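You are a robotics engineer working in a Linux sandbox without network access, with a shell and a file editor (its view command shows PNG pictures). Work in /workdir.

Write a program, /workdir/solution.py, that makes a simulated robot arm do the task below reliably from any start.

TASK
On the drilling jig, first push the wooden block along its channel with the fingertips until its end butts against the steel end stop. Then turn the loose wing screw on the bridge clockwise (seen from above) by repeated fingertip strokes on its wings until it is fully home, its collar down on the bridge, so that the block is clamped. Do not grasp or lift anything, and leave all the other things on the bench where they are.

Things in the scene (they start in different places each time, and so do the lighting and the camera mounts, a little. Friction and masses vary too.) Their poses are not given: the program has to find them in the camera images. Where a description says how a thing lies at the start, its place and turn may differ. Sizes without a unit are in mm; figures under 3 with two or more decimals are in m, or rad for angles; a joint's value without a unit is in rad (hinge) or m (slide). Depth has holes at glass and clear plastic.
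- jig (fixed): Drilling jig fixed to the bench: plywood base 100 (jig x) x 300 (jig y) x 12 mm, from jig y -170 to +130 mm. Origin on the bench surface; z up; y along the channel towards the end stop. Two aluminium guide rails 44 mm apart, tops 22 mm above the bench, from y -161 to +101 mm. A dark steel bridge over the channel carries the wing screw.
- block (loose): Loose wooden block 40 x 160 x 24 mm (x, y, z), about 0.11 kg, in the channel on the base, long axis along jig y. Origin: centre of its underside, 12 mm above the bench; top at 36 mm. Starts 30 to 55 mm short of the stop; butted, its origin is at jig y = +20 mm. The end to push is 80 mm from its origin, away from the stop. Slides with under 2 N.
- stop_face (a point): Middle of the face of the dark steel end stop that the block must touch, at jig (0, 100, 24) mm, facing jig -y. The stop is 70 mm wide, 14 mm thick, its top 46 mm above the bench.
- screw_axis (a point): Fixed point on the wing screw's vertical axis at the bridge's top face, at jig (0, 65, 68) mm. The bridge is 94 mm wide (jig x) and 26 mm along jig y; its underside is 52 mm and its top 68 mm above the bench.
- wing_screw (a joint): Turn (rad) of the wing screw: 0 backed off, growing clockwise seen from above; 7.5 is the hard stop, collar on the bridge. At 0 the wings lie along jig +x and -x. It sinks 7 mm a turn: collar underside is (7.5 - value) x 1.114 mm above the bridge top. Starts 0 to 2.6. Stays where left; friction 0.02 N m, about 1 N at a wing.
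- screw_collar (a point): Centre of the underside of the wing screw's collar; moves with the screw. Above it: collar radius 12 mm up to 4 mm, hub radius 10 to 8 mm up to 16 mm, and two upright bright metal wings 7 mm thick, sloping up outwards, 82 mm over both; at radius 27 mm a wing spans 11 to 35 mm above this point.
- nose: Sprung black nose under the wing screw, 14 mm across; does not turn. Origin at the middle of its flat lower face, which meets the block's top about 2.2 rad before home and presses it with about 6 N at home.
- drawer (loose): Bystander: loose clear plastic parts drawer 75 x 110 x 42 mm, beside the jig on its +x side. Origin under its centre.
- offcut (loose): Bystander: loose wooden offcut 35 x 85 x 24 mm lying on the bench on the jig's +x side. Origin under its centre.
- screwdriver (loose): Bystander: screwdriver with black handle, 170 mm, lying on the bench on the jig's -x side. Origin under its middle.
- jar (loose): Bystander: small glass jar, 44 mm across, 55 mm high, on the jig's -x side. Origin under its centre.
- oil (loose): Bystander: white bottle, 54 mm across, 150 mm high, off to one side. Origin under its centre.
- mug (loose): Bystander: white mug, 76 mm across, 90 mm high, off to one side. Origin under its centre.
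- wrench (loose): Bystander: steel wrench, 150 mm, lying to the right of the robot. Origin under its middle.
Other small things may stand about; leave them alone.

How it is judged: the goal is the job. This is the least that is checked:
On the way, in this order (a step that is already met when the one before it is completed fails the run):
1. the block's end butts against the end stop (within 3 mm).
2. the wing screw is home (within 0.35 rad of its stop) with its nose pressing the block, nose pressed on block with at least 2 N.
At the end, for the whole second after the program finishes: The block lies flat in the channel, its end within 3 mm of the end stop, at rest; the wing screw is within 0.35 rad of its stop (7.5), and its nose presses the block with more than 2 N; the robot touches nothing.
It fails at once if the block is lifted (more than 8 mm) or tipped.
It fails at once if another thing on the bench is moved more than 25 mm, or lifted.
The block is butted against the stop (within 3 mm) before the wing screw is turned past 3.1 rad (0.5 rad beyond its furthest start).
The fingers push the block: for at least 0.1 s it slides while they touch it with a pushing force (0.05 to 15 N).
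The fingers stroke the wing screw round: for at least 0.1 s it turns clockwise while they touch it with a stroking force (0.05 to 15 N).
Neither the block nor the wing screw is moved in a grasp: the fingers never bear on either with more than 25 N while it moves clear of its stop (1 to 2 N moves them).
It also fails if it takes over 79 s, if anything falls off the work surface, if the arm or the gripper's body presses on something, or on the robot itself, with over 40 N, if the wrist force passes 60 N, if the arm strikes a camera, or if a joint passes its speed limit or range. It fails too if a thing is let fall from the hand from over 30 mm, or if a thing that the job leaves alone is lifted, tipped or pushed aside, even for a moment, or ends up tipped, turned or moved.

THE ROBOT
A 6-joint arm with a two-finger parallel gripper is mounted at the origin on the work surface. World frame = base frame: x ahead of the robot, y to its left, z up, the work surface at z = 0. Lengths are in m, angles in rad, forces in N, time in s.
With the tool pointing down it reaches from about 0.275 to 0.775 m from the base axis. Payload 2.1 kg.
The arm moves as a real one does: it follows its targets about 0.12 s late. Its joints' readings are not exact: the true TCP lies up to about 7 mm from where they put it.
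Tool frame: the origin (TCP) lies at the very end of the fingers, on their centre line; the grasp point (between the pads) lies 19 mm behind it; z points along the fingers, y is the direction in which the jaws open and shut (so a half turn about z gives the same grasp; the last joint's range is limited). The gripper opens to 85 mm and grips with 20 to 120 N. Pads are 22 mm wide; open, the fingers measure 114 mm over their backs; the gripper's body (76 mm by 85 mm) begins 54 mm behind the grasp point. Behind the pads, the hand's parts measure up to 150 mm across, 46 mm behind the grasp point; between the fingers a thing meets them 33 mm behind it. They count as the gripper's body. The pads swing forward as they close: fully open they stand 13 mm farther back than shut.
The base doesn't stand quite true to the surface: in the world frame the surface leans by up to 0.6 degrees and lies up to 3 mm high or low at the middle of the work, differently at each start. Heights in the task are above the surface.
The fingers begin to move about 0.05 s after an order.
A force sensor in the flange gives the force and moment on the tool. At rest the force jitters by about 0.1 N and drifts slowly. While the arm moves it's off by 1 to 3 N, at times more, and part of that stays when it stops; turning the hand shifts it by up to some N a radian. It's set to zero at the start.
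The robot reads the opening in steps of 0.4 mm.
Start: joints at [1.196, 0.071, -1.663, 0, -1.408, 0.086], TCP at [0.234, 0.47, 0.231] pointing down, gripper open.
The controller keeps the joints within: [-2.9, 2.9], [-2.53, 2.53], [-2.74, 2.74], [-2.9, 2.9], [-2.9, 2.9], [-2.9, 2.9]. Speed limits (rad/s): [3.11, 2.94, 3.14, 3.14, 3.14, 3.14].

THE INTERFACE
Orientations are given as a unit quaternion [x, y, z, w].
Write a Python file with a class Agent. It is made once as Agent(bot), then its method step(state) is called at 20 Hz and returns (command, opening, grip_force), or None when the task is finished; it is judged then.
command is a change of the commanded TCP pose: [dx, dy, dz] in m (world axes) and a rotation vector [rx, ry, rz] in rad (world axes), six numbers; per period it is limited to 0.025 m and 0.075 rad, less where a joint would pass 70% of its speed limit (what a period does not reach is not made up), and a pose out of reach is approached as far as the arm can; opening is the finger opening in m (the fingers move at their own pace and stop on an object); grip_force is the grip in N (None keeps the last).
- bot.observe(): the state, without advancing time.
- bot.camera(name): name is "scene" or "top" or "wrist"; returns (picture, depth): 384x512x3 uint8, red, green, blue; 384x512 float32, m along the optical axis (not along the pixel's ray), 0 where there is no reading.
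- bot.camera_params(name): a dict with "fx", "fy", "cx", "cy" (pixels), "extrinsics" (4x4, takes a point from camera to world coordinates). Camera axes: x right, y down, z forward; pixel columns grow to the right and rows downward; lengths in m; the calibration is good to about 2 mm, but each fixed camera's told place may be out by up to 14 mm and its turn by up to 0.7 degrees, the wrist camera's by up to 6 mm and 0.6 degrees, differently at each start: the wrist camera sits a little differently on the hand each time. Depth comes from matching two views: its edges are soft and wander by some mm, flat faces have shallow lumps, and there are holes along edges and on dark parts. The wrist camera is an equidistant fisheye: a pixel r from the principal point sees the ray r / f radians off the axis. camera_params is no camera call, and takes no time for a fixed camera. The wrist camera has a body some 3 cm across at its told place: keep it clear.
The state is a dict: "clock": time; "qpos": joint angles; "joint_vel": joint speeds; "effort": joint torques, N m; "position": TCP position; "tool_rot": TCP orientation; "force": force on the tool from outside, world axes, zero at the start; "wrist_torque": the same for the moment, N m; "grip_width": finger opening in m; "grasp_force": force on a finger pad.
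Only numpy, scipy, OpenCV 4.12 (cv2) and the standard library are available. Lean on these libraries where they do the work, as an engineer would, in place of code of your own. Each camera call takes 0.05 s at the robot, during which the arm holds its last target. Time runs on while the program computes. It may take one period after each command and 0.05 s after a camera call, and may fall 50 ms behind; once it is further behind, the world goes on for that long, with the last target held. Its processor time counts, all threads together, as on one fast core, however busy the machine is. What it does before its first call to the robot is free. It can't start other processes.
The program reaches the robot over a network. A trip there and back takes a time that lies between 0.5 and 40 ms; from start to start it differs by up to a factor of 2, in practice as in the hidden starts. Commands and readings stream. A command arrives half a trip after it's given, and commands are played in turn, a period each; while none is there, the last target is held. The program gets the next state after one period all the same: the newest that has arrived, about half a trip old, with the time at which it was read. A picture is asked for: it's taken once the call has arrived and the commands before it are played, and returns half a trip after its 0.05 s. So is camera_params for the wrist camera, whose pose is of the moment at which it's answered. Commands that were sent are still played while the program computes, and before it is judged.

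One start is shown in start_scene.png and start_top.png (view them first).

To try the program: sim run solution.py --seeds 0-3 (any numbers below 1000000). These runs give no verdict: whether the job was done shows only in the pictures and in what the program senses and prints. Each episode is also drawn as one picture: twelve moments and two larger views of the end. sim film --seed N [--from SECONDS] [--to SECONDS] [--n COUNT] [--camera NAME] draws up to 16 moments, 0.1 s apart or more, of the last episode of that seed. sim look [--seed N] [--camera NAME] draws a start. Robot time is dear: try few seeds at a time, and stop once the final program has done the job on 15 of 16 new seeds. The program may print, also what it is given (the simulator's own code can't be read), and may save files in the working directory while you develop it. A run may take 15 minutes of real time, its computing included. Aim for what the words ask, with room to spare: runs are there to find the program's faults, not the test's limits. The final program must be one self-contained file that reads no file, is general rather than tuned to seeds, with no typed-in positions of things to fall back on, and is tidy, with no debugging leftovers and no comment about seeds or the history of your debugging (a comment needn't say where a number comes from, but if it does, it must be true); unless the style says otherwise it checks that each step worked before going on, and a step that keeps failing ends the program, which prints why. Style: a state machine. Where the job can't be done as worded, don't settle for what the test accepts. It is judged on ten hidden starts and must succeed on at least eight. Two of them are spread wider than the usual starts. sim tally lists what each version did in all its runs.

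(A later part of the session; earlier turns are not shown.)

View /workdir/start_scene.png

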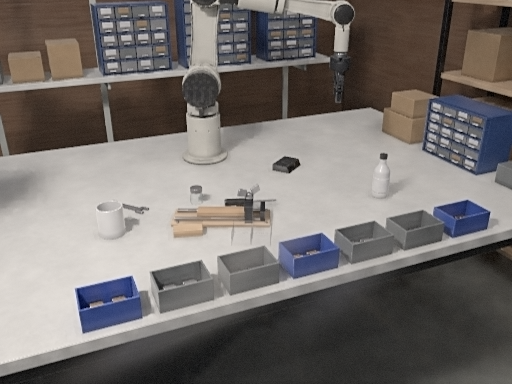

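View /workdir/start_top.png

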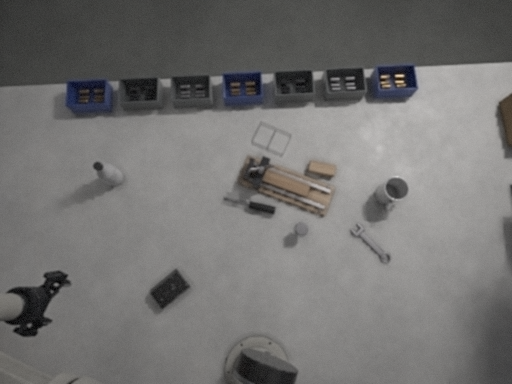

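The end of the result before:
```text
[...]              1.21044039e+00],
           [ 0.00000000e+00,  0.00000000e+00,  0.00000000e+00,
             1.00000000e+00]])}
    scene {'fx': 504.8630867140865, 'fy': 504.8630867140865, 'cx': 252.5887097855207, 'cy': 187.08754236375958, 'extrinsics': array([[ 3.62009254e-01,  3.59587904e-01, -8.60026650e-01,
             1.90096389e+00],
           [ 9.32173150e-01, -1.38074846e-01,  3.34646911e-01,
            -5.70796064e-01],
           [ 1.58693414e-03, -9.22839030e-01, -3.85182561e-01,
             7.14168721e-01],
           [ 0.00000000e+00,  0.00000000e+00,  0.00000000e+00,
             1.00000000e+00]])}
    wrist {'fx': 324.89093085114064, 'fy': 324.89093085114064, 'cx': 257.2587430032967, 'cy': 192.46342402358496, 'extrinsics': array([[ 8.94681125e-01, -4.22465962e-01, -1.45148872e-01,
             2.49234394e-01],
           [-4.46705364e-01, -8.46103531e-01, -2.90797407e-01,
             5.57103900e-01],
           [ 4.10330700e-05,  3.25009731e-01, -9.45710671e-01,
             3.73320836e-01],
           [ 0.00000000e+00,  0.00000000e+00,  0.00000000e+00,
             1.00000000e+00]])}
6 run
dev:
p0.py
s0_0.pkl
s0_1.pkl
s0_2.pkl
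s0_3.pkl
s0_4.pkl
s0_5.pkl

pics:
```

```bash
cd /workdir; cat > dev/v0.py <<'E'
import pickle,numpy as np,cv2
rows=[]
for i in range(6):
    d=pickle.load(open(f'dev/s0_{i}.pkl','rb'))
    im,dep,p=d['top']
    v,u=np.mgrid[:384,:512]
    P=np.stack([(u-p['cx'])/p['fx']*dep,(v-p['cy'])/p['fy']*dep,dep],-1)@p['extrinsics'][:3,:3].T+p['extrinsics'][:3,3]
    h=cv2.applyColorMap(np.clip((P[...,2]+.02)/.13*255,0,255).astype(np.uint8),cv2.COLORMAP_TURBO);h[dep==0]=0
    c=lambda a:cv2.resize(a[90:290,130:390],None,fx=1.7,fy=1.7,interpolation=cv2.INTER_NEAREST)
    rows.append(np.hstack([c(im[...,::-1]),c(h)]))
cv2.imwrite('dev/a.png',np.hstack([np.vstack(rows[:3]),np.vstack(rows[3:])]))
im,dep,p=d['wrist']
h=cv2.applyColorMap(np.clip(dep/.5*255,0,255).astype(np.uint8),cv2.COLORMAP_TURBO);h[dep==0]=0
cv2.imwrite('dev/b.png',np.hstack([im[...,::-1],h]))
from scipy.spatial.transform import Rotation as R
s=d['state'];Rt=R.from_quat(s['tool_rot']).as_matrix()
print(Rt.T@(p['extrinsics'][:3,3]-s['position']),Rt.T@p['extrinsics'][:3,:3],Rt)
E
python3 dev/v0.py
```

View /workdir/dev/a.png

View /workdir/dev/b.png

```text
[ 0.08478047 -0.02504968 -0.14228765] [[-1.27634475e-03 -9.45839124e-01 -3.24633213e-01]
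 [ 9.99999182e-01 -1.23487773e-03 -3.33755235e-04]
 [-8.52035671e-05 -3.24633373e-01  9.45839926e-01]] [[ 4.45561471e-01  8.95251321e-01 -2.17752024e-04]
 [ 8.95251259e-01 -4.45561522e-01 -3.35565570e-04]
 [-3.97437443e-04 -4.54276849e-05 -9.99999920e-01]]
```

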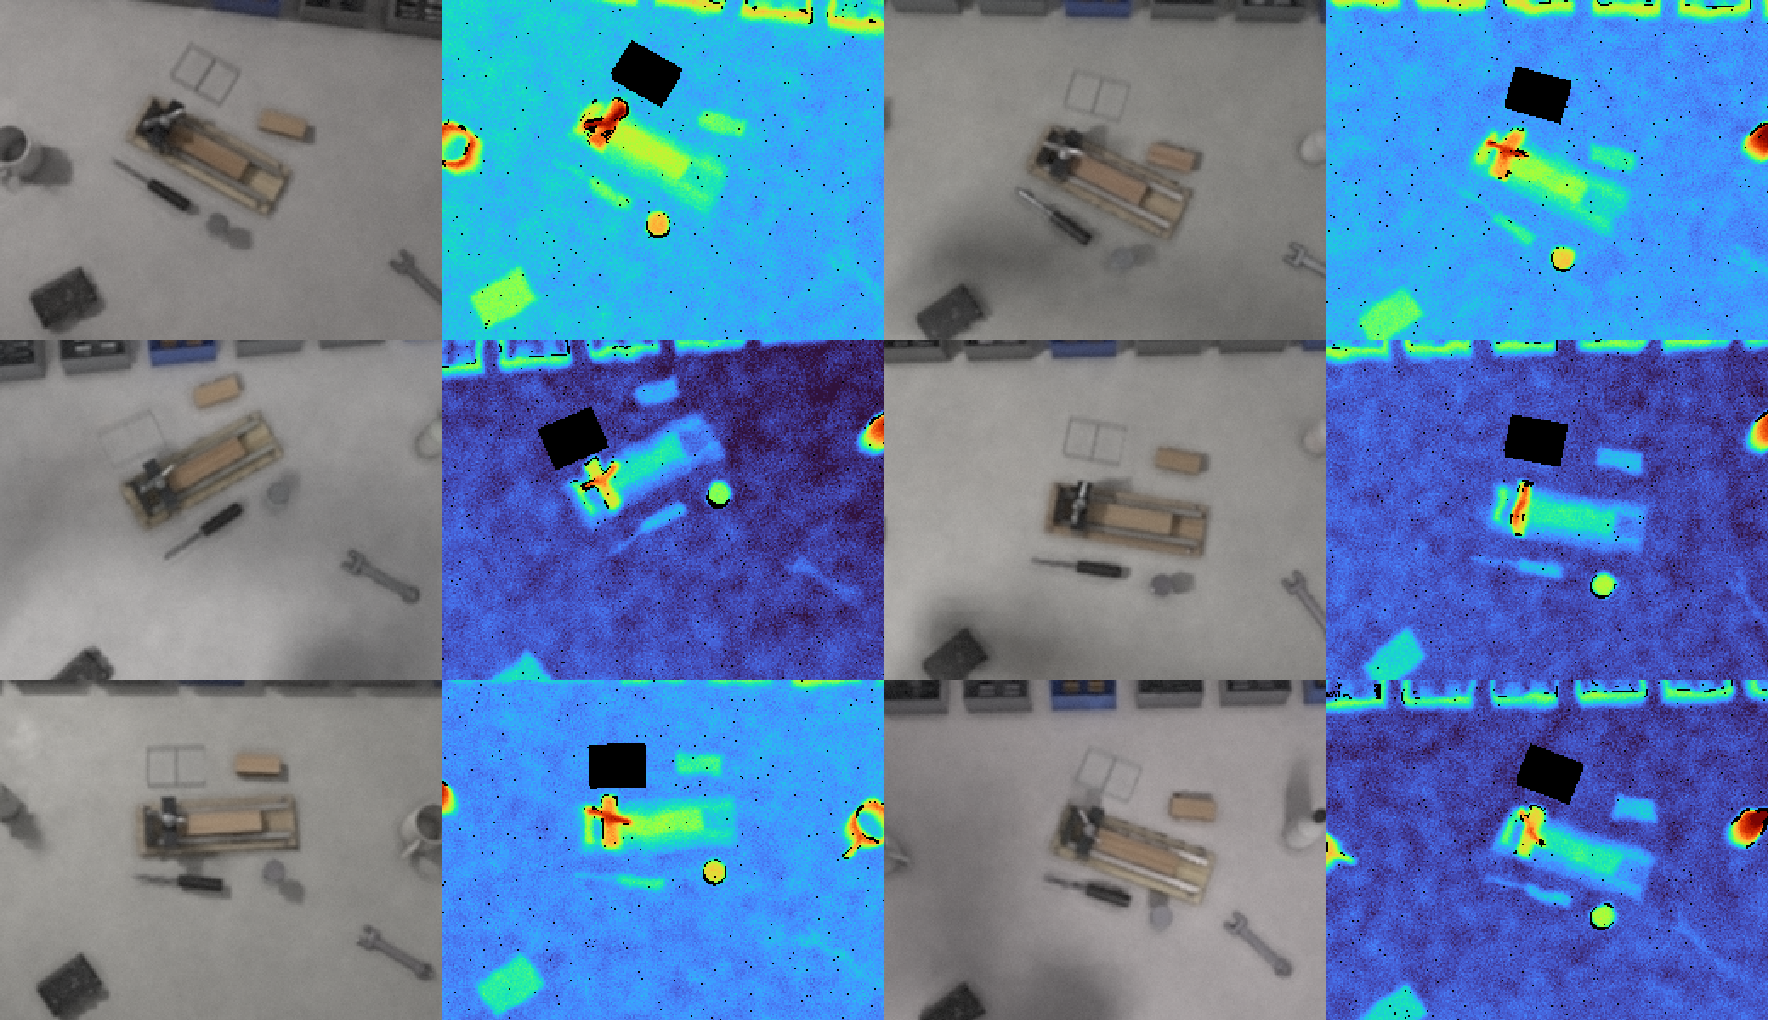

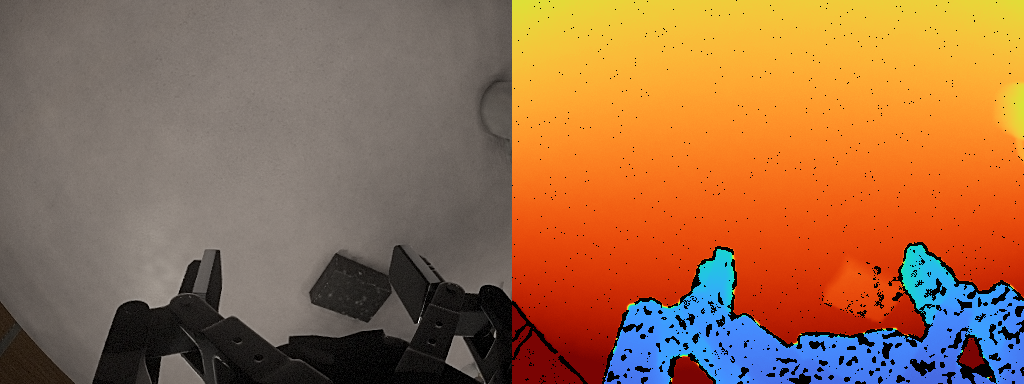

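```bash
cd /workdir; cat > dev/common.py <<'E'
import numpy as np, cv2
from scipy.spatial.transform import Rotation
def cloud(depth,p,fisheye=False):
    v,u=np.indices(depth.shape)
    x,y=(u-p['cx'])/p['fx'],(v-p['cy'])/p['fy']
    if fisheye:
        r=np.maximum(np.hypot(x,y),1e-9); k=np.tan(r)/r; x,y=x*k,y*k
    return np.stack([x*depth,y*depth,depth],-1)
def bench(P):
    Q=P[np.abs(P[:,2])<0.04][::7]
    A=np.c_[Q[:,:2],np.ones(len(Q))]
    c=np.array([0,0,np.median(Q[:,2])])
    for tol in (.015,.008,.005,.004):
        k=np.abs(A@c-Q[:,2])<tol
        c=np.linalg.lstsq(A[k],Q[k,2],rcond=None)[0]
    return c
BOX=[(-.05,.05,-.17,.13,.012),(-.034,.034,-.161,.101,.018),(-.02,.02,-.10,.06,.036),(-.035,.035,.1,.114,.046),(-.047,.047,.052,.078,.068)]
def coarse(dep,p):
    T=p['extrinsics'];P=cloud(dep,p)[dep>0]@T[:3,:3].T+T[:3,3]
    P=P[(P[:,0]>.15)&(P[:,0]<.9)&(np.abs(P[:,1])<.55)]
    c=bench(P);h=P[:,2]-P[:,:2]@c[:2]-c[2]
    from scipy.stats import binned_statistic_2d
    g=.005;ex=np.arange(.15,.9,g);ey=np.arange(-.55,.55,g)
    H=np.nan_to_num(binned_statistic_2d(P[:,0],P[:,1],np.clip(h,0,.07),bins=[ex,ey]).statistic).astype(np.float32)
    n=38;X,Y=np.mgrid[-n:n+1,-n:n+1]*g
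    res=[]
    for yaw in np.radians(np.arange(-180,180,4)):
        x=X*np.cos(yaw)+Y*np.sin(yaw);y=-X*np.sin(yaw)+Y*np.cos(yaw)
        t=np.zeros_like(x,np.float32)
        for x0,x1,y0,y1,z in BOX:t[(x>x0)&(x<x1)&(y>y0)&(y<y1)]=z
        m=((np.abs(x)<.065)&(y>-.18)&(y<.145)).astype(np.float32)
        s=cv2.matchTemplate(H,t,cv2.TM_SQDIFF,mask=m)/m.sum()
        v,_,(j,i),_=cv2.minMaxLoc(s)
        res.append((np.sqrt(v),ex[i+n]+g/2,ey[j+n]+g/2,yaw))
    res.sort()
    return res
E
cat > dev/t0.py <<'E'
import pickle,time,sys
sys.path.insert(0,'dev')
from common import *
for i in range(6):
    d=pickle.load(open(f'dev/s0_{i}.pkl','rb'));t=time.process_time()
    r=coarse(*d['top'][1:]);print(np.round(r[0],4),[np.round(q,4) for q in r if abs(q[3]-r[0][3])>.6][0],time.process_time()-t)
E
python3 dev/t0.py
cat dev/common.py > dev/p1.py; cat >> dev/p1.py <<'E'
import pickle,os
class Agent:
    def __init__(s,bot):
        s.bot=bot;s.g=s.run();s.st=bot.observe();s.p=s.st['position'].copy();s.R=Rotation.from_quat(s.st['tool_rot'])
    def move(s,p,R,v=.25):
        dp=p-s.p;dr=(R*s.R.inv()).as_rotvec()
        n=int(max(np.linalg.norm(dp)/v,np.linalg.norm(dr)/.9,.3)*20)
        u=(1-np.cos(np.linspace(0,np.pi,n+1)))/2
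        for k in np.diff(u): yield np.r_[dp*k,dr*k]
        s.p=p;s.R=R
        for _ in range(10): yield np.zeros(6)
        print(s.st['clock'],s.st['position']-p,(Rotation.from_quat(s.st['tool_rot'])*R.inv()).as_rotvec(),s.st['force'],s.st['qpos'],s.st['grip_width'])
    def run(s):
        _,dep=s.bot.camera('top');r=coarse(dep,s.bot.camera_params('top'))[0]
        o=np.array([r[1],r[2],0]);J=Rotation.from_euler('z',r[3])
        R=J*Rotation.from_matrix([[0,1,0],[1,0,0],[0,0,-1]])
        out=[]
        for q in ([0,-.04,.2],[0,-.06,.14],[.025,-.01,.14],[.025,-.14,.08]):
            if q[2]<.1: yield from s.move(o+J.apply([q[0],q[1],.14]),R)
            yield from s.move(o+J.apply(q),R)
            out.append(s.bot.camera('wrist')+(s.bot.camera_params('wrist'),s.st,r))
        n=len([f for f in os.listdir('/workdir/dev') if f.startswith('s1_')])
        pickle.dump(out,open('/workdir/dev/s1_%d.pkl'%n,'wb'))
    def step(s,st):
        s.st=st;c=next(s.g,None)
        return None if c is None else (c,0.,20.)
E
sim run dev/p1.py --seeds 0-2
cat > dev/v1.py <<'E'
import pickle,sys
sys.path.insert(0,'dev')
from common import *
rows=[]
for i in range(1):
    d=pickle.load(open(f'dev/s1_{i}.pkl','rb'))
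    for im,dep,p,st,r in d:
        T=p['extrinsics'];P=cloud(dep,p,True)@T[:3,:3].T+T[:3,3]
        h=cv2.applyColorMap(np.clip((P[...,2]+.01)/.14*255,0,255).astype(np.uint8),cv2.COLORMAP_TURBO);h[dep==0]=0
        rows.append(np.vstack([im[...,::-1],h]))
cv2.imwrite('dev/a.png',np.hstack(rows))
E
python3 dev/v1.py
```

View /workdir/dev/a.png

```text
[ 0.0103  0.5575  0.0525 -0.4189] [ 0.0173  0.5775 -0.0425  0.6981] 0.8167596830000001
[0.0083 0.5975 0.0225 0.4189] [ 0.0172  0.5475  0.1425 -2.7227] 0.5213652899999999
[ 0.0099  0.5425 -0.0025  0.0698] [ 0.0176  0.6075 -0.0875  1.1868] 0.538666606
[ 0.0095  0.5175 -0.0075 -0.4189] [0.017  0.5725 0.1075 2.7227] 0.5157425259999999
[ 0.0081  0.5025 -0.0525 -0.2094] [ 0.0168  0.5025 -0.0425  2.9322] 0.5211434499999998
[ 0.0088  0.5375 -0.0625 -0.4189] [0.0172 0.5825 0.0575 2.7925] 0.51579679
seed 0: ran (8.58 s, 0.45 s of it while the program computed)
  peaks (forces smoothed over 0.04 s; joint_speed as a share of its limit): {'wrist_N': 1.92, 'joint_speed': 0.3}
  printed:
    3.325 [3.73377801e-05 3.98509710e-04 5.46750396e-04] [ 0.00032893 -0.00079807  0.00061673] [-0.28867596  0.2463069  -0.14739301] [ 3.17460162e-03  2.44806073e-02 -1.77290775e+00  3.35266724e-04
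     -1.34340529e+00 -1.14943489e+00] 0.0
    4.2583 [0.00065019 0.00010144 0.0008405 ] [ 3.30613744e-04 -1.46319994e-03 -2.63980535e-05] [-0.12753611  0.19595081  0.13950229] [-3.43516063e-02  5.85218710e-02 -1.86115091e+00  4.05268654e-04
     -1.22046891e+00 -1.18638133e+00] 0.0
    5.1917 [6.38478721e-05 4.22446167e-05 9.28547672e-04] [ 0.00076957 -0.00164748 -0.00046829] [-0.72498106 -0.31154368 -0.18865852] [ 3.42460969e-02  1.68582566e-01 -1.74179033e+00  7.55901459e-04
     -1.22954682e+00 -1.11745529e+00] 0.0
    6.3333 [0.00042988 0.00104815 0.00036037] [ 0.00044703 -0.00033763  0.00177572] [-0.16051335  0.08612484 -0.05291196] [-2.00672265e-01  8.08082953e-02 -1.83872908e+00  5.38003469e-04
     -1.22181403e+00 -1.35454920e+00] 0.0
    7.1333 [0.00023491 0.00022765 0.00070277] [ 0.00026211 -0.00108176  0.00015446] [-0.83513684  0.22744345 -0.170433  ] [-2.02328072e-01  1.52009089e-01 -1.89016240e+00  5.32544864e-04
     -1.09841423e+00 -1.35464191e+00] 0.0
seed 1: ran (8.72 s, 0.44 s of it while the program computed)
  peaks (forces smoothed over 0.04 s; joint_speed as a share of its limit): {'wrist_N': 1.96, 'joint_speed': 0.43}
  printed:
    3.4667 [5.58796960e-05 2.11785501e-04 8.93264296e-04] [ 0.00071849 -0.00045466  0.00015203] [ 1.37723295e+00  3.34408771e+00 -7.77413498e-04] [ 5.10195073e-02  3.40140321e-01 -1.41658775e+00  7.06651874e-04
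     -1.38437397e+00 -1.93893868e+00] 0.0
    4.4 [0.00035351 0.0001285  0.00122594] [ 7.78881452e-04 -8.79060621e-04 -9.23353161e-05] [ 1.25826741  3.164894   -0.04118723] [ 2.07595837e-02  4.06662873e-01 -1.45450010e+00  7.93860112e-04
     -1.27953469e+00 -1.96905105e+00] 0.0
    5.3333 [ 0.00010312 -0.00031777  0.00042844] [ 0.00116835  0.00016013 -0.00111308] [ 1.57369038  3.53023383 -0.07843251] [ 1.09159678e-01  4.13358243e-01 -1.44749570e+00  1.23023663e-03
     -1.28077015e+00 -1.87975442e+00] 0.0
    6.475 [0.00022957 0.00108661 0.00121754] [ 0.00025677 -0.0006407   0.00160388] [ 1.64301325  3.00976624 -0.31225869] [-7.18777677e-02  5.82218677e-01 -1.21996807e+00  3.10947800e-04
     -1.33878555e+00 -2.06322839e+00] 0.0
    7.275 [0.00044039 0.00020103 0.00119366] [ 0.00054399 -0.00076658  0.00017394] [ 1.47182624  2.77006447 -0.17415234] [-7.32893575e-02  6.34130010e-01 -1.27059224e+00  6.33891148e-04
     -1.23614583e+00 -2.06334662e+00] 0.0
seed 2: ran (8.4 s, 0.42 s of it while the program computed)
  peaks (forces smoothed over 0.04 s; joint_speed as a share of its limit): {'wrist_N': 1.94, 'joint_speed': 0.28}
  printed:
    3.1417 [6.22277929e-05 4.54533752e-04 8.10682104e-04] [ 0.00079173 -0.00109231  0.00060189] [-0.30672956 -0.16332023 -0.19445762] [ 1.13736963e-01  1.33625583e-01 -1.65713437e+00  6.79544541e-04
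     -1.34965784e+00 -1.03893089e+00] 0.0
    4.075 [0.00065283 0.00015066 0.00095014] [ 0.0008791  -0.00143127 -0.00015662] [ 0.25972127 -0.20603493  0.24744626] [ 8.05348821e-02  1.59708487e-01 -1.75166789e+00  8.07791663e-04
     -1.22871897e+00 -1.07149621e+00] 0.0
    5.0083 [1.00039066e-04 8.29796543e-05 1.31794753e-03] [ 0.00103718 -0.00193884 -0.00015823] [-0.01097336 -0.40652835 -0.53081255] [ 1.35860097e-01  2.79048270e-01 -1.61274484e+00  8.06588076e-04
     -1.24773814e+00 -1.01615426e+00] 0.0
    6.15 [0.00029772 0.00103999 0.00030266] [ 7.46642535e-04 -2.69737717e-05  1.66506224e-03] [0.15958837 0.29691807 0.07788208] [-7.49022543e-02  1.52593963e-01 -1.76094834e+00  7.92638733e-04
     -1.22808005e+00 -1.22875100e+00] 0.0
    6.95 [0.00022583 0.00024845 0.00087405] [ 0.00062951 -0.00113024  0.00021298] [ 0.08943931  0.01483541 -0.15551242] [-7.63858533e-02  2.20507182e-01 -1.81152292e+00  7.97787509e-04
     -1.10848385e+00 -1.22887158e+00] 0.0
seed 0 drawn, picture: /workdir/pics/film_9_0.png
seed 1 drawn, picture: /workdir/pics/film_9_1.png
seed 2 drawn, picture: /workdir/pics/film_9_2.png
3 run
```

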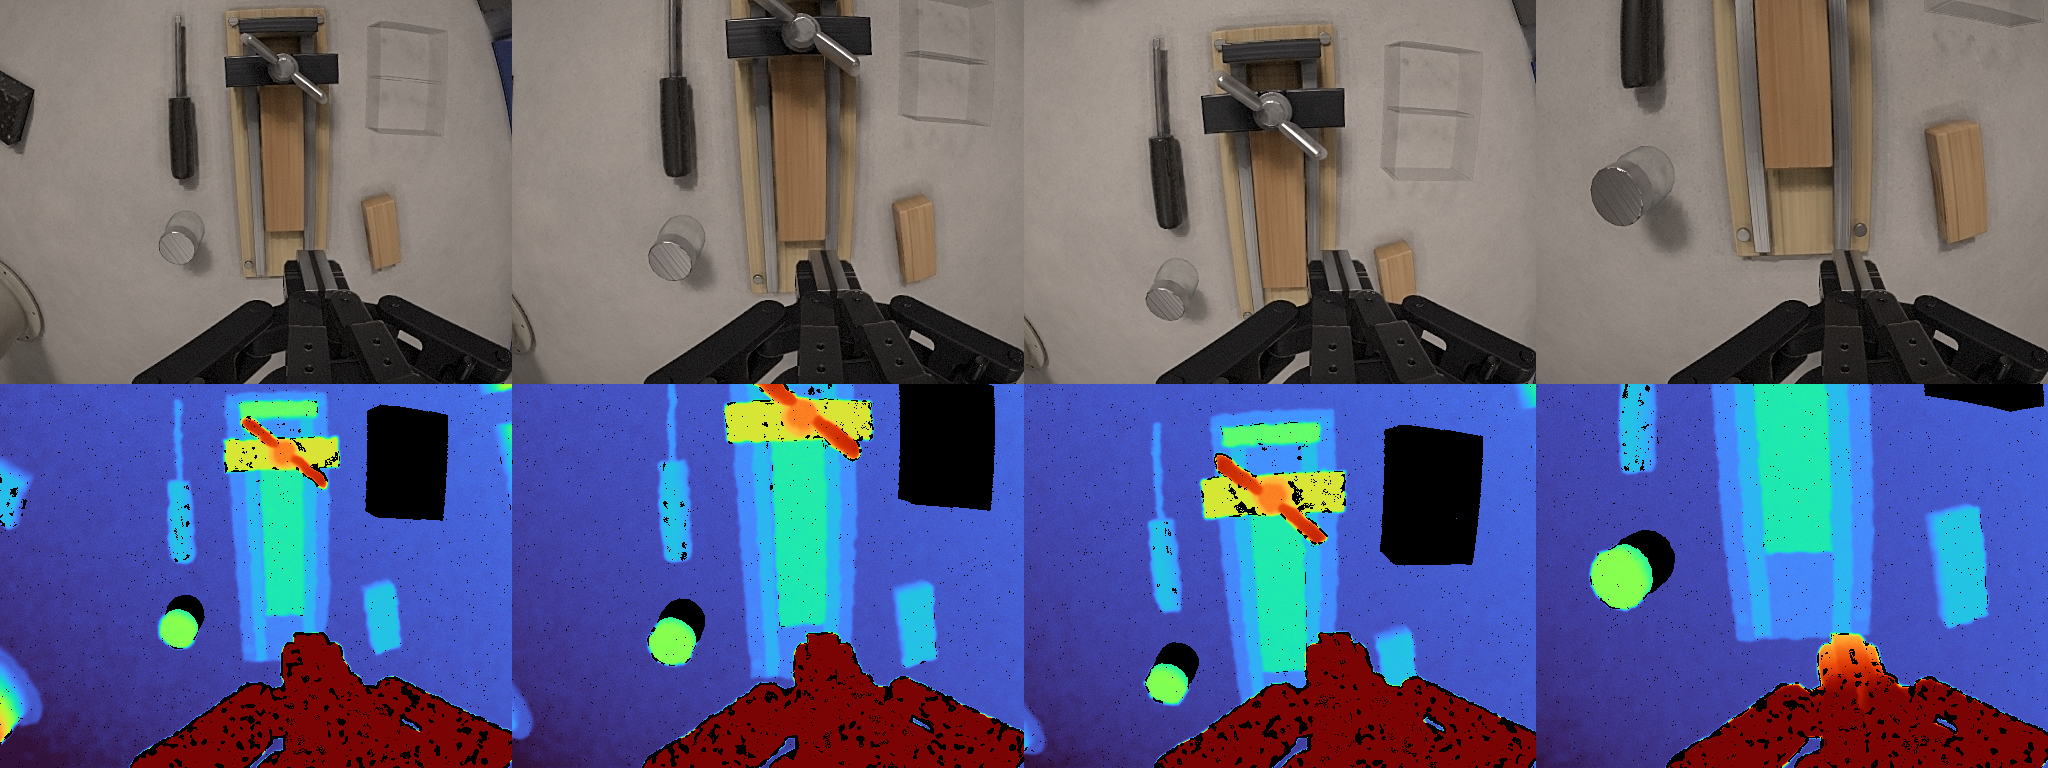

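```bash
cd /workdir; cat > dev/v2.py <<'E'
import pickle,sys
sys.path.insert(0,'dev')
from common import *
def scat(a,b,c,ar,br,cr,s,rad=1):
    W,H=int((ar[1]-ar[0])*s),int((br[1]-br[0])*s)
    img=np.zeros((H,W,3),np.uint8)
    col=cv2.applyColorMap(np.clip((c-cr[0])/(cr[1]-cr[0])*255,0,255).astype(np.uint8)[:,None],cv2.COLORMAP_TURBO)[:,0]
    for x,y,k in zip((a-ar[0])*s,(br[1]-b)*s,col): cv2.circle(img,(int(x),int(y)),rad,tuple(map(int,k)),-1)
    for t in np.arange(-300,300,10):
        x=int((t-ar[0])*s);y=int((br[1]-t)*s);k=(255,255,255) if t==0 else (90,90,90)
        cv2.line(img,(x,0),(x,H),k);cv2.line(img,(0,y),(W,y),k)
    return img
if __name__=='__main__':
  rows=[]
  for i in range(3):
    d=pickle.load(open(f'dev/s1_{i}.pkl','rb'))
    im,dep,p,st,r=d[0]
    T=p['extrinsics'];P=cloud(dep,p,True)[dep>0]@T[:3,:3].T+T[:3,3]
    Q=Rotation.from_quat(st['tool_rot']).inv().apply(P-st['position'])*1000
    Q=Q[(np.abs(Q[:,1])<30)&(Q[:,2]>-50)&(Q[:,2]<20)]
    a=scat(Q[:,1],Q[:,2],Q[:,0],(-30,30),(-50,10),(0,25),6)
    Q=Q[np.abs(Q[:,1])<9]
    b=scat(Q[:,0],Q[:,2],Q[:,1],(-30,30),(-50,10),(-9,9),6)
    c=cv2.resize(im[230:320,270:360,::-1],(360,360),interpolation=cv2.INTER_CUBIC)
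    im,dep,p,st,r=d[2]
    T=p['extrinsics'];P=cloud(dep,p,True)[dep>0]@T[:3,:3].T+T[:3,3]
    Q=Rotation.from_euler('z',-r[3]).apply(P-[r[1],r[2],0])*1000
    Q=Q[(np.abs(Q[:,0])<60)&(Q[:,1]>5)&(Q[:,1]<125)];Q=Q[np.argsort(Q[:,2])]
    e=scat(Q[:,0],Q[:,1],Q[:,2],(-60,60),(5,125),(0,120),3)
    Q=Q[Q[:,2]>60];rr=np.hypot(Q[:,0]-np.median(Q[Q[:,2]>85,0]),Q[:,1]-np.median(Q[Q[:,2]>85,1]))
    f=scat(rr,Q[:,2],Q[:,0],(0,60),(60,120),(-50,50),6)
    rows.append(np.hstack([a,b,c,e,f]))
  cv2.imwrite('dev/a.png',np.vstack(rows))
E
python3 dev/v2.py
```

View /workdir/dev/a.png

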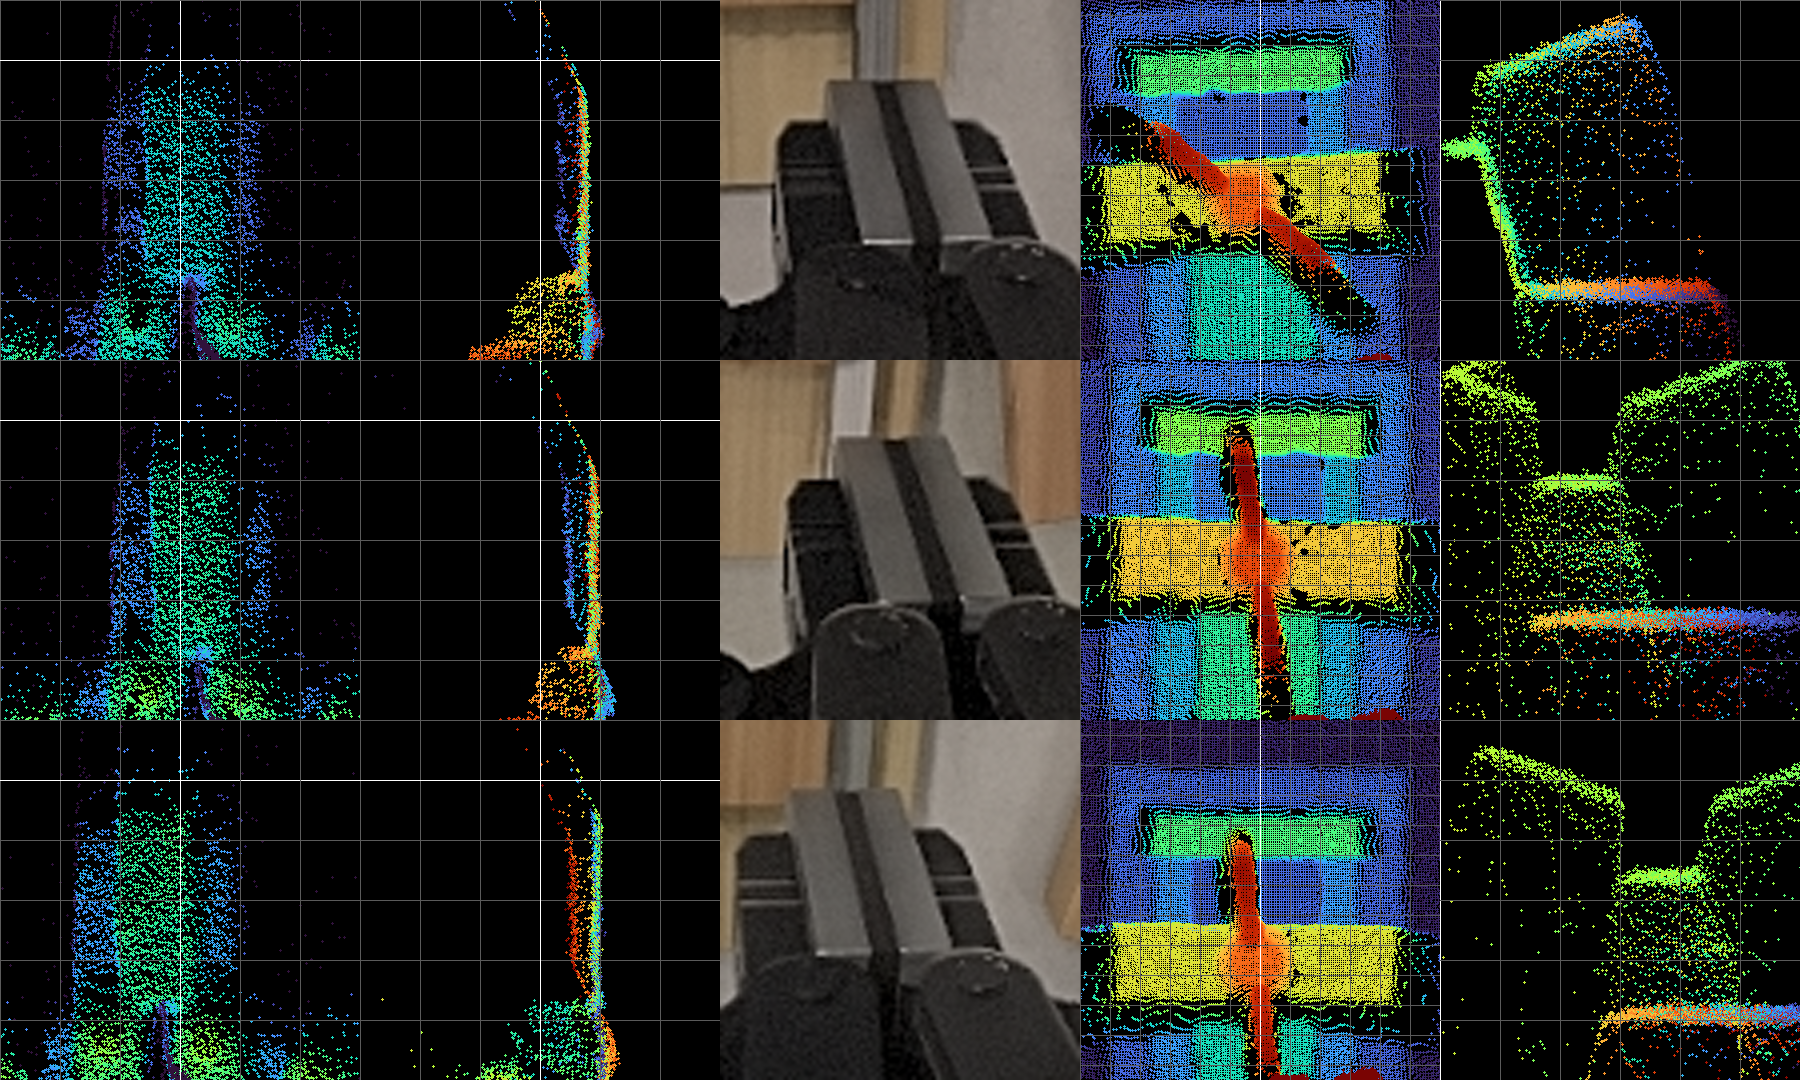

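```bash
cd /workdir; cat > solution.py <<'E'
"""Butt the block against the jig's end stop, then stroke the wing screw home.

The top camera finds the jig roughly; the wrist camera measures it closely and
checks every step. The jaws stay shut throughout, so the two fingertips act as
one blunt pusher. Both hard stops are met at a creep and felt in the wrist force.
Lengths are in m, angles in rad; "turn" is the screw's clockwise angle.
"""
from dataclasses import dataclass
from enum import Enum

import cv2
import numpy as np
from scipy.spatial.transform import Rotation
from scipy.stats import binned_statistic_2d

# The jig, in its own frame.
BASE_TOP, RAIL_TOP, BLOCK_TOP, BRIDGE_TOP = 0.012, 0.022, 0.036, 0.068
BRIDGE_SIZE = np.array([0.094, 0.026])
SCREW_XY = np.array([0.0, 0.065])
BUTTED_END_Y = -0.060                    # the pushed end of the butted block
JIG_RELIEF = (                           # x from, x to, y from, y to, top
    (-0.050, 0.050, -0.170, 0.130, BASE_TOP),
    (-0.034, -0.022, -0.161, 0.101, RAIL_TOP),
    (0.022, 0.034, -0.161, 0.101, RAIL_TOP),
    (-0.020, 0.020, -0.102, 0.058, BLOCK_TOP),
    (-0.035, 0.035, 0.100, 0.114, 0.046),
    (-0.047, 0.047, 0.052, 0.078, BRIDGE_TOP),
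)
HOME_TURN = 7.5
SCREW_LEAD = 0.001114                    # m per rad
HUB_HEIGHT = 0.016
WING_HALF_THICKNESS = 0.0035

# The hand, in the tool frame.
PAD_HALF_WIDTH = 0.011
TIP_CORNERS = np.array([[PAD_HALF_WIDTH, 0.0075], [0.007, 0.013]])   # pads, finger backs
TIP_EDGE_BLUR = 0.002                    # length of fingertip lost in the depth picture
GRIP_FORCE = 20.0
WRIST_TURN_LIMIT = 2.5

# Where the hand works, in the jig frame: camera x, camera y, fingertip height.
SURVEY_VIEW = (0.005, 0.045, 0.210)
CLOSE_VIEW = (0.0, 0.070, 0.145)
TRAVEL_HEIGHT = 0.145
PUSH_HEIGHT = 0.023
PUSH_RUN_UP = 0.012
STROKE_RADIUS = 0.028
STROKE_HEIGHT = 0.017                    # fingertip above the collar's underside
LONGEST_STROKE = 2.0

# Motion and touch.
PERIOD = 0.05
TRAVEL_SPEED, DESCENT_SPEED, WORK_SPEED, CREEP_SPEED = 0.22, 0.06, 0.035, 0.005
HAND_TURN_SPEED = 0.8
CREEP_MARGIN = 0.006                     # creep from this far before a stop to as far past it
SEATED_FORCE = 4.0
BLOCKED_FORCE = 8.0

# Checks.
BLOCK_TOLERANCE = 0.002
TURN_TOLERANCE = 0.12
MAX_FAILURES = 3
DEADLINE = 75.0


class StepFailed(Exception):
    """A step did not have its intended result."""


def require(condition, reason):
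    if not condition:
        raise StepFailed(reason)


def wrap(angle, period=2 * np.pi):
    return (angle + period / 2) % period - period / 2


def direction(angle):
    return np.array([np.cos(angle), np.sin(angle), 0.0])


# ---------------------------------------------------------------- perception

@dataclass
class Frame:
    """A rigid frame given in world coordinates."""
    origin: np.ndarray
    axes: np.ndarray

    @property
    def yaw(self):
        return np.arctan2(self.axes[1, 0], self.axes[0, 0])

    def to_world(self, points):
        return np.asarray(points) @ self.axes.T + self.origin

    def to_local(self, points):
        return (points - self.origin) @ self.axes

    def moved(self, xy, yaw=0.0):
        """This frame shifted and turned within its own xy plane."""
        return Frame(self.to_world([*xy, 0.0]),
                     self.axes @ Rotation.from_euler("z", yaw).as_matrix())


@dataclass
class Cloud:
    """A depth picture as world points (NaN in holes) and the place it was taken from."""
    points: np.ndarray
    eye: np.ndarray

    @classmethod
    def from_depth(cls, depth, params, fisheye):
        rows, columns = np.indices(depth.shape)
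        x = (columns - params["cx"]) / params["fx"]
        y = (rows - params["cy"]) / params["fy"]
        if fisheye:
            off_axis = np.maximum(np.hypot(x, y), 1e-9)
            x, y = np.array([x, y]) * np.tan(off_axis) / off_axis
        z = np.where(depth > 0, depth, np.nan)
        pose = np.asarray(params["extrinsics"])
        camera = Frame(pose[:3, 3], pose[:3, :3])
        return cls(camera.to_world(np.dstack([x * z, y * z, z])), camera.origin)

    def in_frame(self, frame):
        return Cloud(frame.to_local(self.points), frame.to_local(self.eye))

    def shifted(self, offset):
        return Cloud(self.points + offset, self.eye + offset)

    def within(self, x, y, z):
        """Points in a box, without specks and the thin fringes along depth edges."""
        low, high = np.array([x, y, z]).T
        mask = cv2.inRange(self.points, low, high)
        mask = cv2.morphologyEx(mask, cv2.MORPH_OPEN, np.ones((3, 3), np.uint8))
        return self.points[mask > 0]


def around(centre, reach):
    return centre - reach, centre + reach


def extent(values):
    return np.percentile(values, [0.5, 99.5], axis=0)


def level_with_bench(cloud, frame, reach):
    """The frame, laid onto the bench surface seen around it."""
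    points = frame.to_local(cloud.points[::3, ::3].reshape(-1, 3))
    points = points[np.all(np.abs(points) < [reach, reach, 0.04], axis=1)]
    require(len(points) > 500, "the bench is not in view")
    design = np.c_[points[:, :2], np.ones(len(points))]
    plane = np.array([0.0, 0.0, np.percentile(points[:, 2], 35)])
    for tolerance in (0.008, 0.006, 0.004, 0.003):
        near = np.abs(design @ plane - points[:, 2]) < tolerance
        plane = np.linalg.lstsq(design[near], points[near, 2], rcond=None)[0]
    lean = Rotation.from_rotvec([plane[1], -plane[0], 0.0]).as_matrix()
    return Frame(frame.to_world([0.0, 0.0, plane[2]]), frame.axes @ lean)


def search_jig(cloud):
    """Rough jig frame: the best match of its relief in a height map of the arm's reach."""
    cell, radius = 0.005, 38
    bench = level_with_bench(cloud, Frame(np.array([0.5, 0.0, 0.0]), np.eye(3)), 0.4)
    points = bench.to_local(cloud.points[np.isfinite(cloud.points[..., 2])])
    edges = np.arange(-0.45, 0.45, cell), np.arange(-0.6, 0.6, cell)
    heights = binned_statistic_2d(points[:, 0], points[:, 1],
                                  np.clip(points[:, 2], 0.0, BRIDGE_TOP), bins=edges).statistic
    heights = np.nan_to_num(heights).astype(np.float32)
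    u, v = np.mgrid[-radius:radius + 1, -radius:radius + 1] * cell
    matches = []
    for yaw in np.radians(np.arange(-180, 180, 5)):
        x, y = u * np.cos(yaw) + v * np.sin(yaw), v * np.cos(yaw) - u * np.sin(yaw)
        relief = np.zeros(x.shape, np.float32)
        for x0, x1, y0, y1, top in JIG_RELIEF:
            relief[(x > x0) & (x < x1) & (y > y0) & (y < y1)] = top
        mask = ((np.abs(x) < 0.065) & (y > -0.18) & (y < 0.145)).astype(np.float32)
        misfit = cv2.matchTemplate(heights, relief, cv2.TM_SQDIFF, mask=mask) / mask.sum()
        least, _, (j, i), _ = cv2.minMaxLoc(misfit)
        matches.append((least, edges[0][i + radius], edges[1][j + radius], yaw))
    least, x, y, yaw = min(matches)
    require(least < 0.015 ** 2, "nothing on the bench looks like the jig")
    return bench.moved((x + cell / 2, y + cell / 2), yaw)


def measure_fingertip(cloud):
    """Where the shut fingertips appear in a tool-frame cloud: the camera mount's error."""
    side = cloud.within((0.0, 0.025), around(0.0, 0.025), (-0.028, -0.012))
    require(len(side) > 200, "the fingertips are not in view")
    face_x = np.percentile(side[:, 0], 70)
    face = side[np.abs(side[:, 0] - face_x) < 0.0015]
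    middle_y = np.median(face[:, 1])
    pads = cloud.within(around(face_x, 0.002), around(middle_y, 0.005), (-0.025, 0.015))
    require(len(pads) > 50, "the pads are not in view")
    error = np.array([face_x - PAD_HALF_WIDTH, middle_y, extent(pads[:, 2])[1] + TIP_EDGE_BLUR])
    require(np.linalg.norm(error) < 0.012, "the fingertips are not where they belong")
    return error


def centre_on_bridge(cloud, jig, slack):
    """The jig frame, shifted to put the screw's axis in the middle of the bridge's top."""
    reach = BRIDGE_SIZE / 2 + slack
    top = cloud.in_frame(jig).within(around(SCREW_XY[0], reach[0]), around(SCREW_XY[1], reach[1]),
                                     around(BRIDGE_TOP, 0.004))
    require(len(top) > 200, "the bridge is not in view")
    centre, _, _ = cv2.minAreaRect(top[:, :2].astype(np.float32))
    size = np.diff(extent(top[:, :2]), axis=0)[0]
    require(np.all(np.abs(size - BRIDGE_SIZE) < 0.014), "the bridge is only partly in view")
    return jig.moved(np.array(centre) - SCREW_XY)


def measure_jig(cloud, guess):
    """Jig frame from a wrist view: its place from the bridge, its heading from the rails."""
    jig = centre_on_bridge(cloud, level_with_bench(cloud, guess, 0.2), 0.04)
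    for _ in range(2):
        rails = cloud.in_frame(jig).within(around(0.0, 0.048), (-0.17, 0.10),
                                           around(RAIL_TOP, 0.003))
        require(len(rails) > 500, "the rails are not in view")
        _, _, degrees = cv2.minAreaRect(rails[:, :2].astype(np.float32))
        yaw = wrap(np.radians(degrees), np.pi / 2)
        jig = jig.moved(SCREW_XY, yaw).moved(-SCREW_XY)
    return centre_on_bridge(cloud, jig, 0.006)


def measure_block_end(cloud):
    """Jig y of the end of the block that is pushed, from a jig-frame cloud."""
    top = cloud.within(around(0.0, 0.012), (-0.17, 0.02),
                       ((BASE_TOP + BLOCK_TOP) / 2, BLOCK_TOP + 0.006))
    require(len(top) > 200, "the block is not in view")
    rays = top - cloud.eye
    outline = cloud.eye + rays * (BLOCK_TOP - cloud.eye[2]) / rays[:, 2:]
    strips = np.digitize(outline[:, 0], np.linspace(-0.008, 0.008, 5))
    end = np.median([outline[strips == strip, 1].min() for strip in np.unique(strips)])
    floor = cloud.within(around(0.0, 0.016), (end - 0.035, end), around(BASE_TOP, 0.005))
    require(len(floor) > 20, "the end of the block is hidden")
    return end


def measure_turn(cloud):
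    """The screw's turn, from a jig-frame cloud.

    The wings give it up to half turns; the hub's height over the bridge settles those.
    """
    def near_axis(reach, z):
        return cloud.within(around(SCREW_XY[0], reach), around(SCREW_XY[1], reach), z)

    wings = near_axis(0.048, (BRIDGE_TOP + 0.028, BRIDGE_TOP + 0.058))
    hub = near_axis(0.004, around(BRIDGE_TOP + HUB_HEIGHT + 0.004, 0.009))
    bridge = near_axis(0.040, around(BRIDGE_TOP, 0.004))
    require(len(wings) > 100 and len(hub) > 8 and len(bridge) > 200,
            "the wing screw is not in view")
    along_x, along_y, _, _ = cv2.fitLine(wings[:, :2].astype(np.float32),
                                         cv2.DIST_L2, 0, 1e-4, 1e-3).ravel()
    collar_gap = np.median(hub[:, 2]) - np.median(bridge[:, 2]) - HUB_HEIGHT
    by_height = HOME_TURN - collar_gap / SCREW_LEAD
    return by_height + wrap(-np.arctan2(along_y, along_x) - by_height, np.pi)


# -------------------------------------------------------------------- motion

def eased(duration):
    """Shares of a move, one per period, with a smooth start and stop."""
    steps = max(int(np.ceil(duration / PERIOD)), 4)
    return (1 - np.cos(np.pi * np.arange(1, steps + 1) / steps)) / 2


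class Hand:
    """Moves of the downward-pointing hand, as generators of one command per period."""

    def __init__(self, reading):
        self.reading = reading
        self.target = np.array(reading["position"])
        self.heading = self.frame.yaw

    @property
    def frame(self):
        return Frame(np.array(self.reading["position"]),
                     Rotation.from_quat(self.reading["tool_rot"]).as_matrix())

    @property
    def force(self):
        return np.array(self.reading["force"])

    def reachable_heading(self, place, wanted):
        """The heading nearest to the wanted one that the last joint allows at a place."""
        bearing = np.arctan2(place[1], place[0])
        return bearing + np.clip(wrap(wanted - bearing), -WRIST_TURN_LIMIT, WRIST_TURN_LIMIT)

    def tip_reach(self, towards):
        """How far the fingertips stand out from the TCP in a horizontal world direction."""
        return np.max(TIP_CORNERS @ np.abs(towards @ self.frame.axes)[:2])

    def command(self, position, turn=0.0):
        change = np.r_[position - self.target, 0.0, 0.0, turn]
        self.target = position
        self.heading += turn
        return change

    def wait(self, duration):
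        for _ in range(round(duration / PERIOD)):
            yield np.zeros(6)

    def travel(self, goal, heading=None):
        """Straight move through free space."""
        start, first_heading = self.target, self.heading
        turn = 0.0 if heading is None else heading - first_heading
        distance = np.linalg.norm(goal - start)
        duration = max(distance / TRAVEL_SPEED, 2 * np.sqrt(distance), abs(turn) / HAND_TURN_SPEED)
        for share in eased(duration):
            yield self.command(start + share * (goal - start),
                               first_heading + share * turn - self.heading)

    def settle(self):
        """Come to rest, and take the true pose as the target if the arm fell short."""
        yield from self.wait(0.35)
        frame = self.frame
        if np.linalg.norm(frame.origin - self.target) > 0.005:
            self.target = frame.origin
            self.heading += wrap(frame.yaw - self.heading)
            raise StepFailed("the arm did not reach its target")

    def feel_along(self, path, start, end, speed, limit):
        """Follow path(s) from start to end; stop and return True if the force rises by limit."""
        length = np.linalg.norm(np.diff([path(s) for s in np.linspace(start, end, 20)], axis=0),
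                                axis=1).sum()
        steps = max(int(np.ceil(length / speed / PERIOD)), 1)
        unloaded = self.force
        for s in np.linspace(start, end, steps + 1)[1:]:
            yield self.command(path(s))
            if np.linalg.norm(self.force - unloaded) > limit:
                return True
        return False

    def lower(self, goal):
        """Descend to a goal that should be free."""
        start = self.target
        blocked = yield from self.feel_along(lambda s: start + s * (goal - start), 0.0, 1.0,
                                             DESCENT_SPEED, BLOCKED_FORCE)
        require(not blocked, "the fingertips met something on the way down")
        yield from self.wait(0.15)

    def drive_to_stop(self, path, start, stop, margin):
        """Push along path(s) into a hard stop expected at s = stop; True if it was felt."""
        creep_from = max(start, stop - margin)
        if (yield from self.feel_along(path, start, creep_from, WORK_SPEED, BLOCKED_FORCE)):
            return True
        yield from self.wait(0.2)
        return (yield from self.feel_along(path, creep_from, stop + margin,
                                           CREEP_SPEED, SEATED_FORCE))

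    def back_off(self, towards):
        """Leave a contact by a few mm, against the direction of pushing."""
        start = self.target
        for share in (0.3, 0.6, 0.85, 1.0, 1.0):
            yield self.command(start - share * 0.007 * towards)


# ------------------------------------------------------------- state machine

class State(Enum):
    FIND_JIG = "finding the jig"
    SURVEY = "measuring the jig"
    PUSH_BLOCK = "pushing the block"
    CHECK_BLOCK = "checking the block"
    STROKE = "stroking the screw"
    CHECK_SCREW = "checking the screw"
    DONE = "done"
    GAVE_UP = "gave up"


class Agent:
    """Each state is a generator that yields commands and returns the next state."""

    def __init__(self, bot):
        self.bot = bot
        self.hand = Hand(bot.observe())
        self.jig = None
        self.mount_error = None
        self.block_end = None
        self.turn = None
        self.stop_felt = False
        self.commands = self.run()

    def step(self, state):
        self.hand.reading = state
        command = next(self.commands, None)
        return None if command is None else (command, 0.0, GRIP_FORCE)

    def run(self):
        table = {  # state: its action, and the state to resume from if that fails
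            State.FIND_JIG: (self.find_jig, State.FIND_JIG),
            State.SURVEY: (self.survey, State.SURVEY),
            State.PUSH_BLOCK: (self.push_block, State.SURVEY),
            State.CHECK_BLOCK: (self.check_block, State.SURVEY),
            State.STROKE: (self.stroke, State.CHECK_SCREW),
            State.CHECK_SCREW: (self.check_screw, State.CHECK_SCREW),
        }
        failures = dict.fromkeys(table, 0)
        state = State.FIND_JIG
        while state in table:
            action, fallback = table[state]
            try:
                state = yield from action()
            except StepFailed as failure:
                self.report(f"{state.value} failed: {failure}")
                failures[state] += 1
                yield from self.rise()
                state = fallback if failures[state] < MAX_FAILURES else State.GAVE_UP
            if state in table and self.hand.reading["clock"] > DEADLINE:
                self.report("out of time")
                state = State.GAVE_UP
        self.report(state.value)

    # States

    def find_jig(self):
        yield from self.hand.wait(PERIOD)
        _, depth = self.bot.camera("top")
        self.jig = search_jig(Cloud.from_depth(depth, self.bot.camera_params("top"), False))
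        return State.SURVEY

    def survey(self):
        """Measure the jig from above, then again from the corrected viewpoint."""
        for _ in range(2):
            cloud = yield from self.look_from(SURVEY_VIEW)
            self.jig = measure_jig(cloud, self.jig)
        self.block_end = measure_block_end(cloud.in_frame(self.jig))
        self.report(f"block is {(BUTTED_END_Y - self.block_end) * 1000:.1f} mm from the stop")
        return State.PUSH_BLOCK

    def push_block(self):
        forward = self.jig.axes[:, 1]
        reach = self.hand.tip_reach(forward)

        def path(end_y, height=PUSH_HEIGHT):
            return self.jig.to_world([0.0, end_y - reach, height])

        start = self.block_end - PUSH_RUN_UP
        yield from self.hand.travel(path(start, TRAVEL_HEIGHT))
        yield from self.hand.travel(path(start, BLOCK_TOP + 0.02))
        yield from self.hand.lower(path(start))
        felt = yield from self.hand.drive_to_stop(path, start, BUTTED_END_Y, CREEP_MARGIN)
        yield from self.hand.back_off(forward)
        yield from self.rise()
        require(felt, "the end stop was not felt")
        return State.CHECK_BLOCK

    def check_block(self):
        cloud = yield from self.inspect()
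        gap = BUTTED_END_Y - measure_block_end(cloud)
        require(gap < BLOCK_TOLERANCE, f"the block is still {gap * 1000:.1f} mm from the stop")
        self.turn = measure_turn(cloud)
        self.report(f"block butted (gap {gap * 1000:.1f} mm), screw at {self.turn:.2f} rad")
        return State.STROKE

    def stroke(self):
        """Dip in between the wings, sweep one of them clockwise, and lift out."""
        remaining = HOME_TURN - self.turn
        strokes_left = max(int(np.ceil(remaining / LONGEST_STROKE)), 1)
        goal = self.turn + remaining / strokes_left
        wing = 0.0 if np.cos(self.turn) < 0 else np.pi     # the one with the nearer entry

        def tangent(turn):
            return self.jig.axes @ direction(wing - turn - np.pi / 2)

        def lead(turn):
            """Angle by which a pushed wing is ahead of the TCP."""
            standoff = self.hand.tip_reach(tangent(turn)) + WING_HALF_THICKNESS
            return np.arcsin(standoff / STROKE_RADIUS)

        def path(angle, lift=0.0):
            height = BRIDGE_TOP + (HOME_TURN - goal) * SCREW_LEAD + STROKE_HEIGHT + lift
            return self.jig.to_world([*SCREW_XY, height] + STROKE_RADIUS * direction(wing - angle))

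        start, end = self.turn - np.pi / 2, goal - lead(goal)
        yield from self.hand.travel(path(start, lift=0.045))
        yield from self.hand.lower(path(start))
        if strokes_left == 1:
            met = yield from self.hand.drive_to_stop(path, start, end, CREEP_MARGIN / STROKE_RADIUS)
        else:
            met = yield from self.hand.feel_along(path, start, end, WORK_SPEED, BLOCKED_FORCE)
        self.stop_felt = met
        x, y = self.jig.to_local(self.hand.target)[:2] - SCREW_XY
        yield from self.hand.back_off(self.jig.axes @ direction(np.arctan2(y, x) - np.pi / 2))
        yield from self.rise()
        return State.CHECK_SCREW

    def check_screw(self):
        cloud = yield from self.inspect()
        before, self.turn = self.turn, measure_turn(cloud)
        self.report(f"screw at {self.turn:.2f} rad" + (", stop felt" if self.stop_felt else ""))
        if self.stop_felt and abs(self.turn - HOME_TURN) < TURN_TOLERANCE:
            gap = BUTTED_END_Y - measure_block_end(cloud)
            require(gap < BLOCK_TOLERANCE, f"the block has slipped back by {gap * 1000:.1f} mm")
            self.report(f"screw home, block clamped (gap {gap * 1000:.1f} mm)")
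            return State.DONE
        return State.STROKE

    # Shared by the states

    def report(self, message):
        print(f"{self.hand.reading['clock']:5.1f} s  {message}")

    def rise(self):
        """Lift the fingertips straight up until they clear the whole jig."""
        if self.jig is not None:
            x, y, height = self.jig.to_local(self.hand.target)
            if height < TRAVEL_HEIGHT - 0.001:
                yield from self.hand.travel(self.jig.to_world([x, y, TRAVEL_HEIGHT]))

    def look_from(self, view):
        """Bring the wrist camera over a spot of the jig and return what it sees."""
        spot = self.jig.to_world(view)
        heading = self.hand.reachable_heading(spot, self.jig.yaw + np.pi / 2)
        eye = np.asarray(self.bot.camera_params("wrist")["extrinsics"])[:3, 3]
        ahead, right, _ = self.hand.frame.to_local(eye)
        offset = ahead * direction(heading) + right * direction(heading - np.pi / 2)
        yield from self.hand.travel(spot - offset, heading)
        yield from self.hand.settle()
        _, depth = self.bot.camera("wrist")
        cloud = Cloud.from_depth(depth, self.bot.camera_params("wrist"), True)
        tool = self.hand.frame
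        if self.mount_error is None:
            self.mount_error = measure_fingertip(cloud.in_frame(tool))
        return cloud.shifted(-tool.axes @ self.mount_error)

    def inspect(self):
        """Take a close look, refresh the jig frame from it, and return it in that frame."""
        cloud = yield from self.look_from(CLOSE_VIEW)
        self.jig = centre_on_bridge(cloud, level_with_bench(cloud, self.jig, 0.2), 0.008)
        return cloud.in_frame(self.jig)
E
cat > dev/t1.py <<'E'
import pickle,sys,time
sys.path.insert(0,'.')
from solution import *
np.set_printoptions(precision=4,suppress=True)
for i in range(6):
    d=pickle.load(open(f'dev/s0_{i}.pkl','rb'));t=time.process_time()
    J=search_jig(Cloud.from_depth(*d['top'][1:],False));print(i,J.origin,J.yaw,time.process_time()-t)
    if i>2: continue
    for im,dep,p,st,r in pickle.load(open(f'dev/s1_{i}.pkl','rb')):
        t=time.process_time()
        c=Cloud.from_depth(dep,p,True);tool=Hand(st).frame
        e=measure_fingertip(c.in_frame(tool));c=c.shifted(-tool.axes@e)
        try:
            j=measure_jig(c,J);l=c.in_frame(j)
            hub=l.within(around(0,.004),around(.065,.004),(.08,.1));br=l.within(around(0,.04),around(.065,.04),around(.068,.004))
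            print('  ',e*1000,j.to_world([0,.065,.068]),round(j.yaw,4),measure_turn(l),7.5-(np.median(hub[:,2])-np.median(br[:,2])-.016)/SCREW_LEAD,np.median(br[:,2]),time.process_time()-t);print('      end',measure_block_end(l))
        except StepFailed as f: print('  ',e*1000,f)
E
python3 dev/t1.py
```

```text
0 [0.5525 0.0575 0.0131] -0.43633102818616987 0.533775917
   [-3.6066  0.3839  0.2146] [0.5781 0.1123 0.0721] -0.3738 0.7023576498031616 0.7015400659746165 0.0679935893147143 0.03915528499999987
      end -0.09644719070687241
   [-3.8072 -0.2488 -0.0992] [0.5779 0.112  0.0718] -0.3681 0.7116833925247192 0.5938740181533912 0.06797002608398708 0.03907394499999994
      end -0.09597817249705226
   [-3.6983  0.5053 -0.2541] [0.5777 0.1124 0.0713] -0.3768 0.7032328844070435 0.4417536154200796 0.06787577411514609 0.03268665199999998
      end -0.09573898207660243
   [-3.794  -0.5935 -0.1114] the bridge is not in view
1 [ 0.5975  0.0225 -0.0116] 0.4363632714995456 0.5059100860000001
   [-2.1307  1.4469 -2.0944] the bridge is only partly in view
   [-2.2629  1.4728 -3.2887] the bridge is only partly in view
   [-1.9557  1.3895 -3.1126] the bridge is only partly in view
   [-2.0339  1.4575 -2.2175] the bridge is not in view
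2 [ 0.5425 -0.0025  0.0051] 0.08728064164390646 0.5118710470000001
   [-1.7081 -4.2215 -2.8639] the bridge is only partly in view
   [-1.6825 -4.3778 -0.6796] the bridge is only partly in view
   [-1.7366 -4.2984 -2.4546] the bridge is only partly in view
   [-1.8169 -4.3322 -1.0591] the bridge is not in view
3 [ 0.5175 -0.0075  0.0071] -0.43632336376818126 0.5037015410000003
4 [ 0.5025 -0.0525 -0.0088] -0.1745239244606915 0.5011371429999998
5 [ 0.5375 -0.0625 -0.0093] -0.34907610671813366 0.504628115
```

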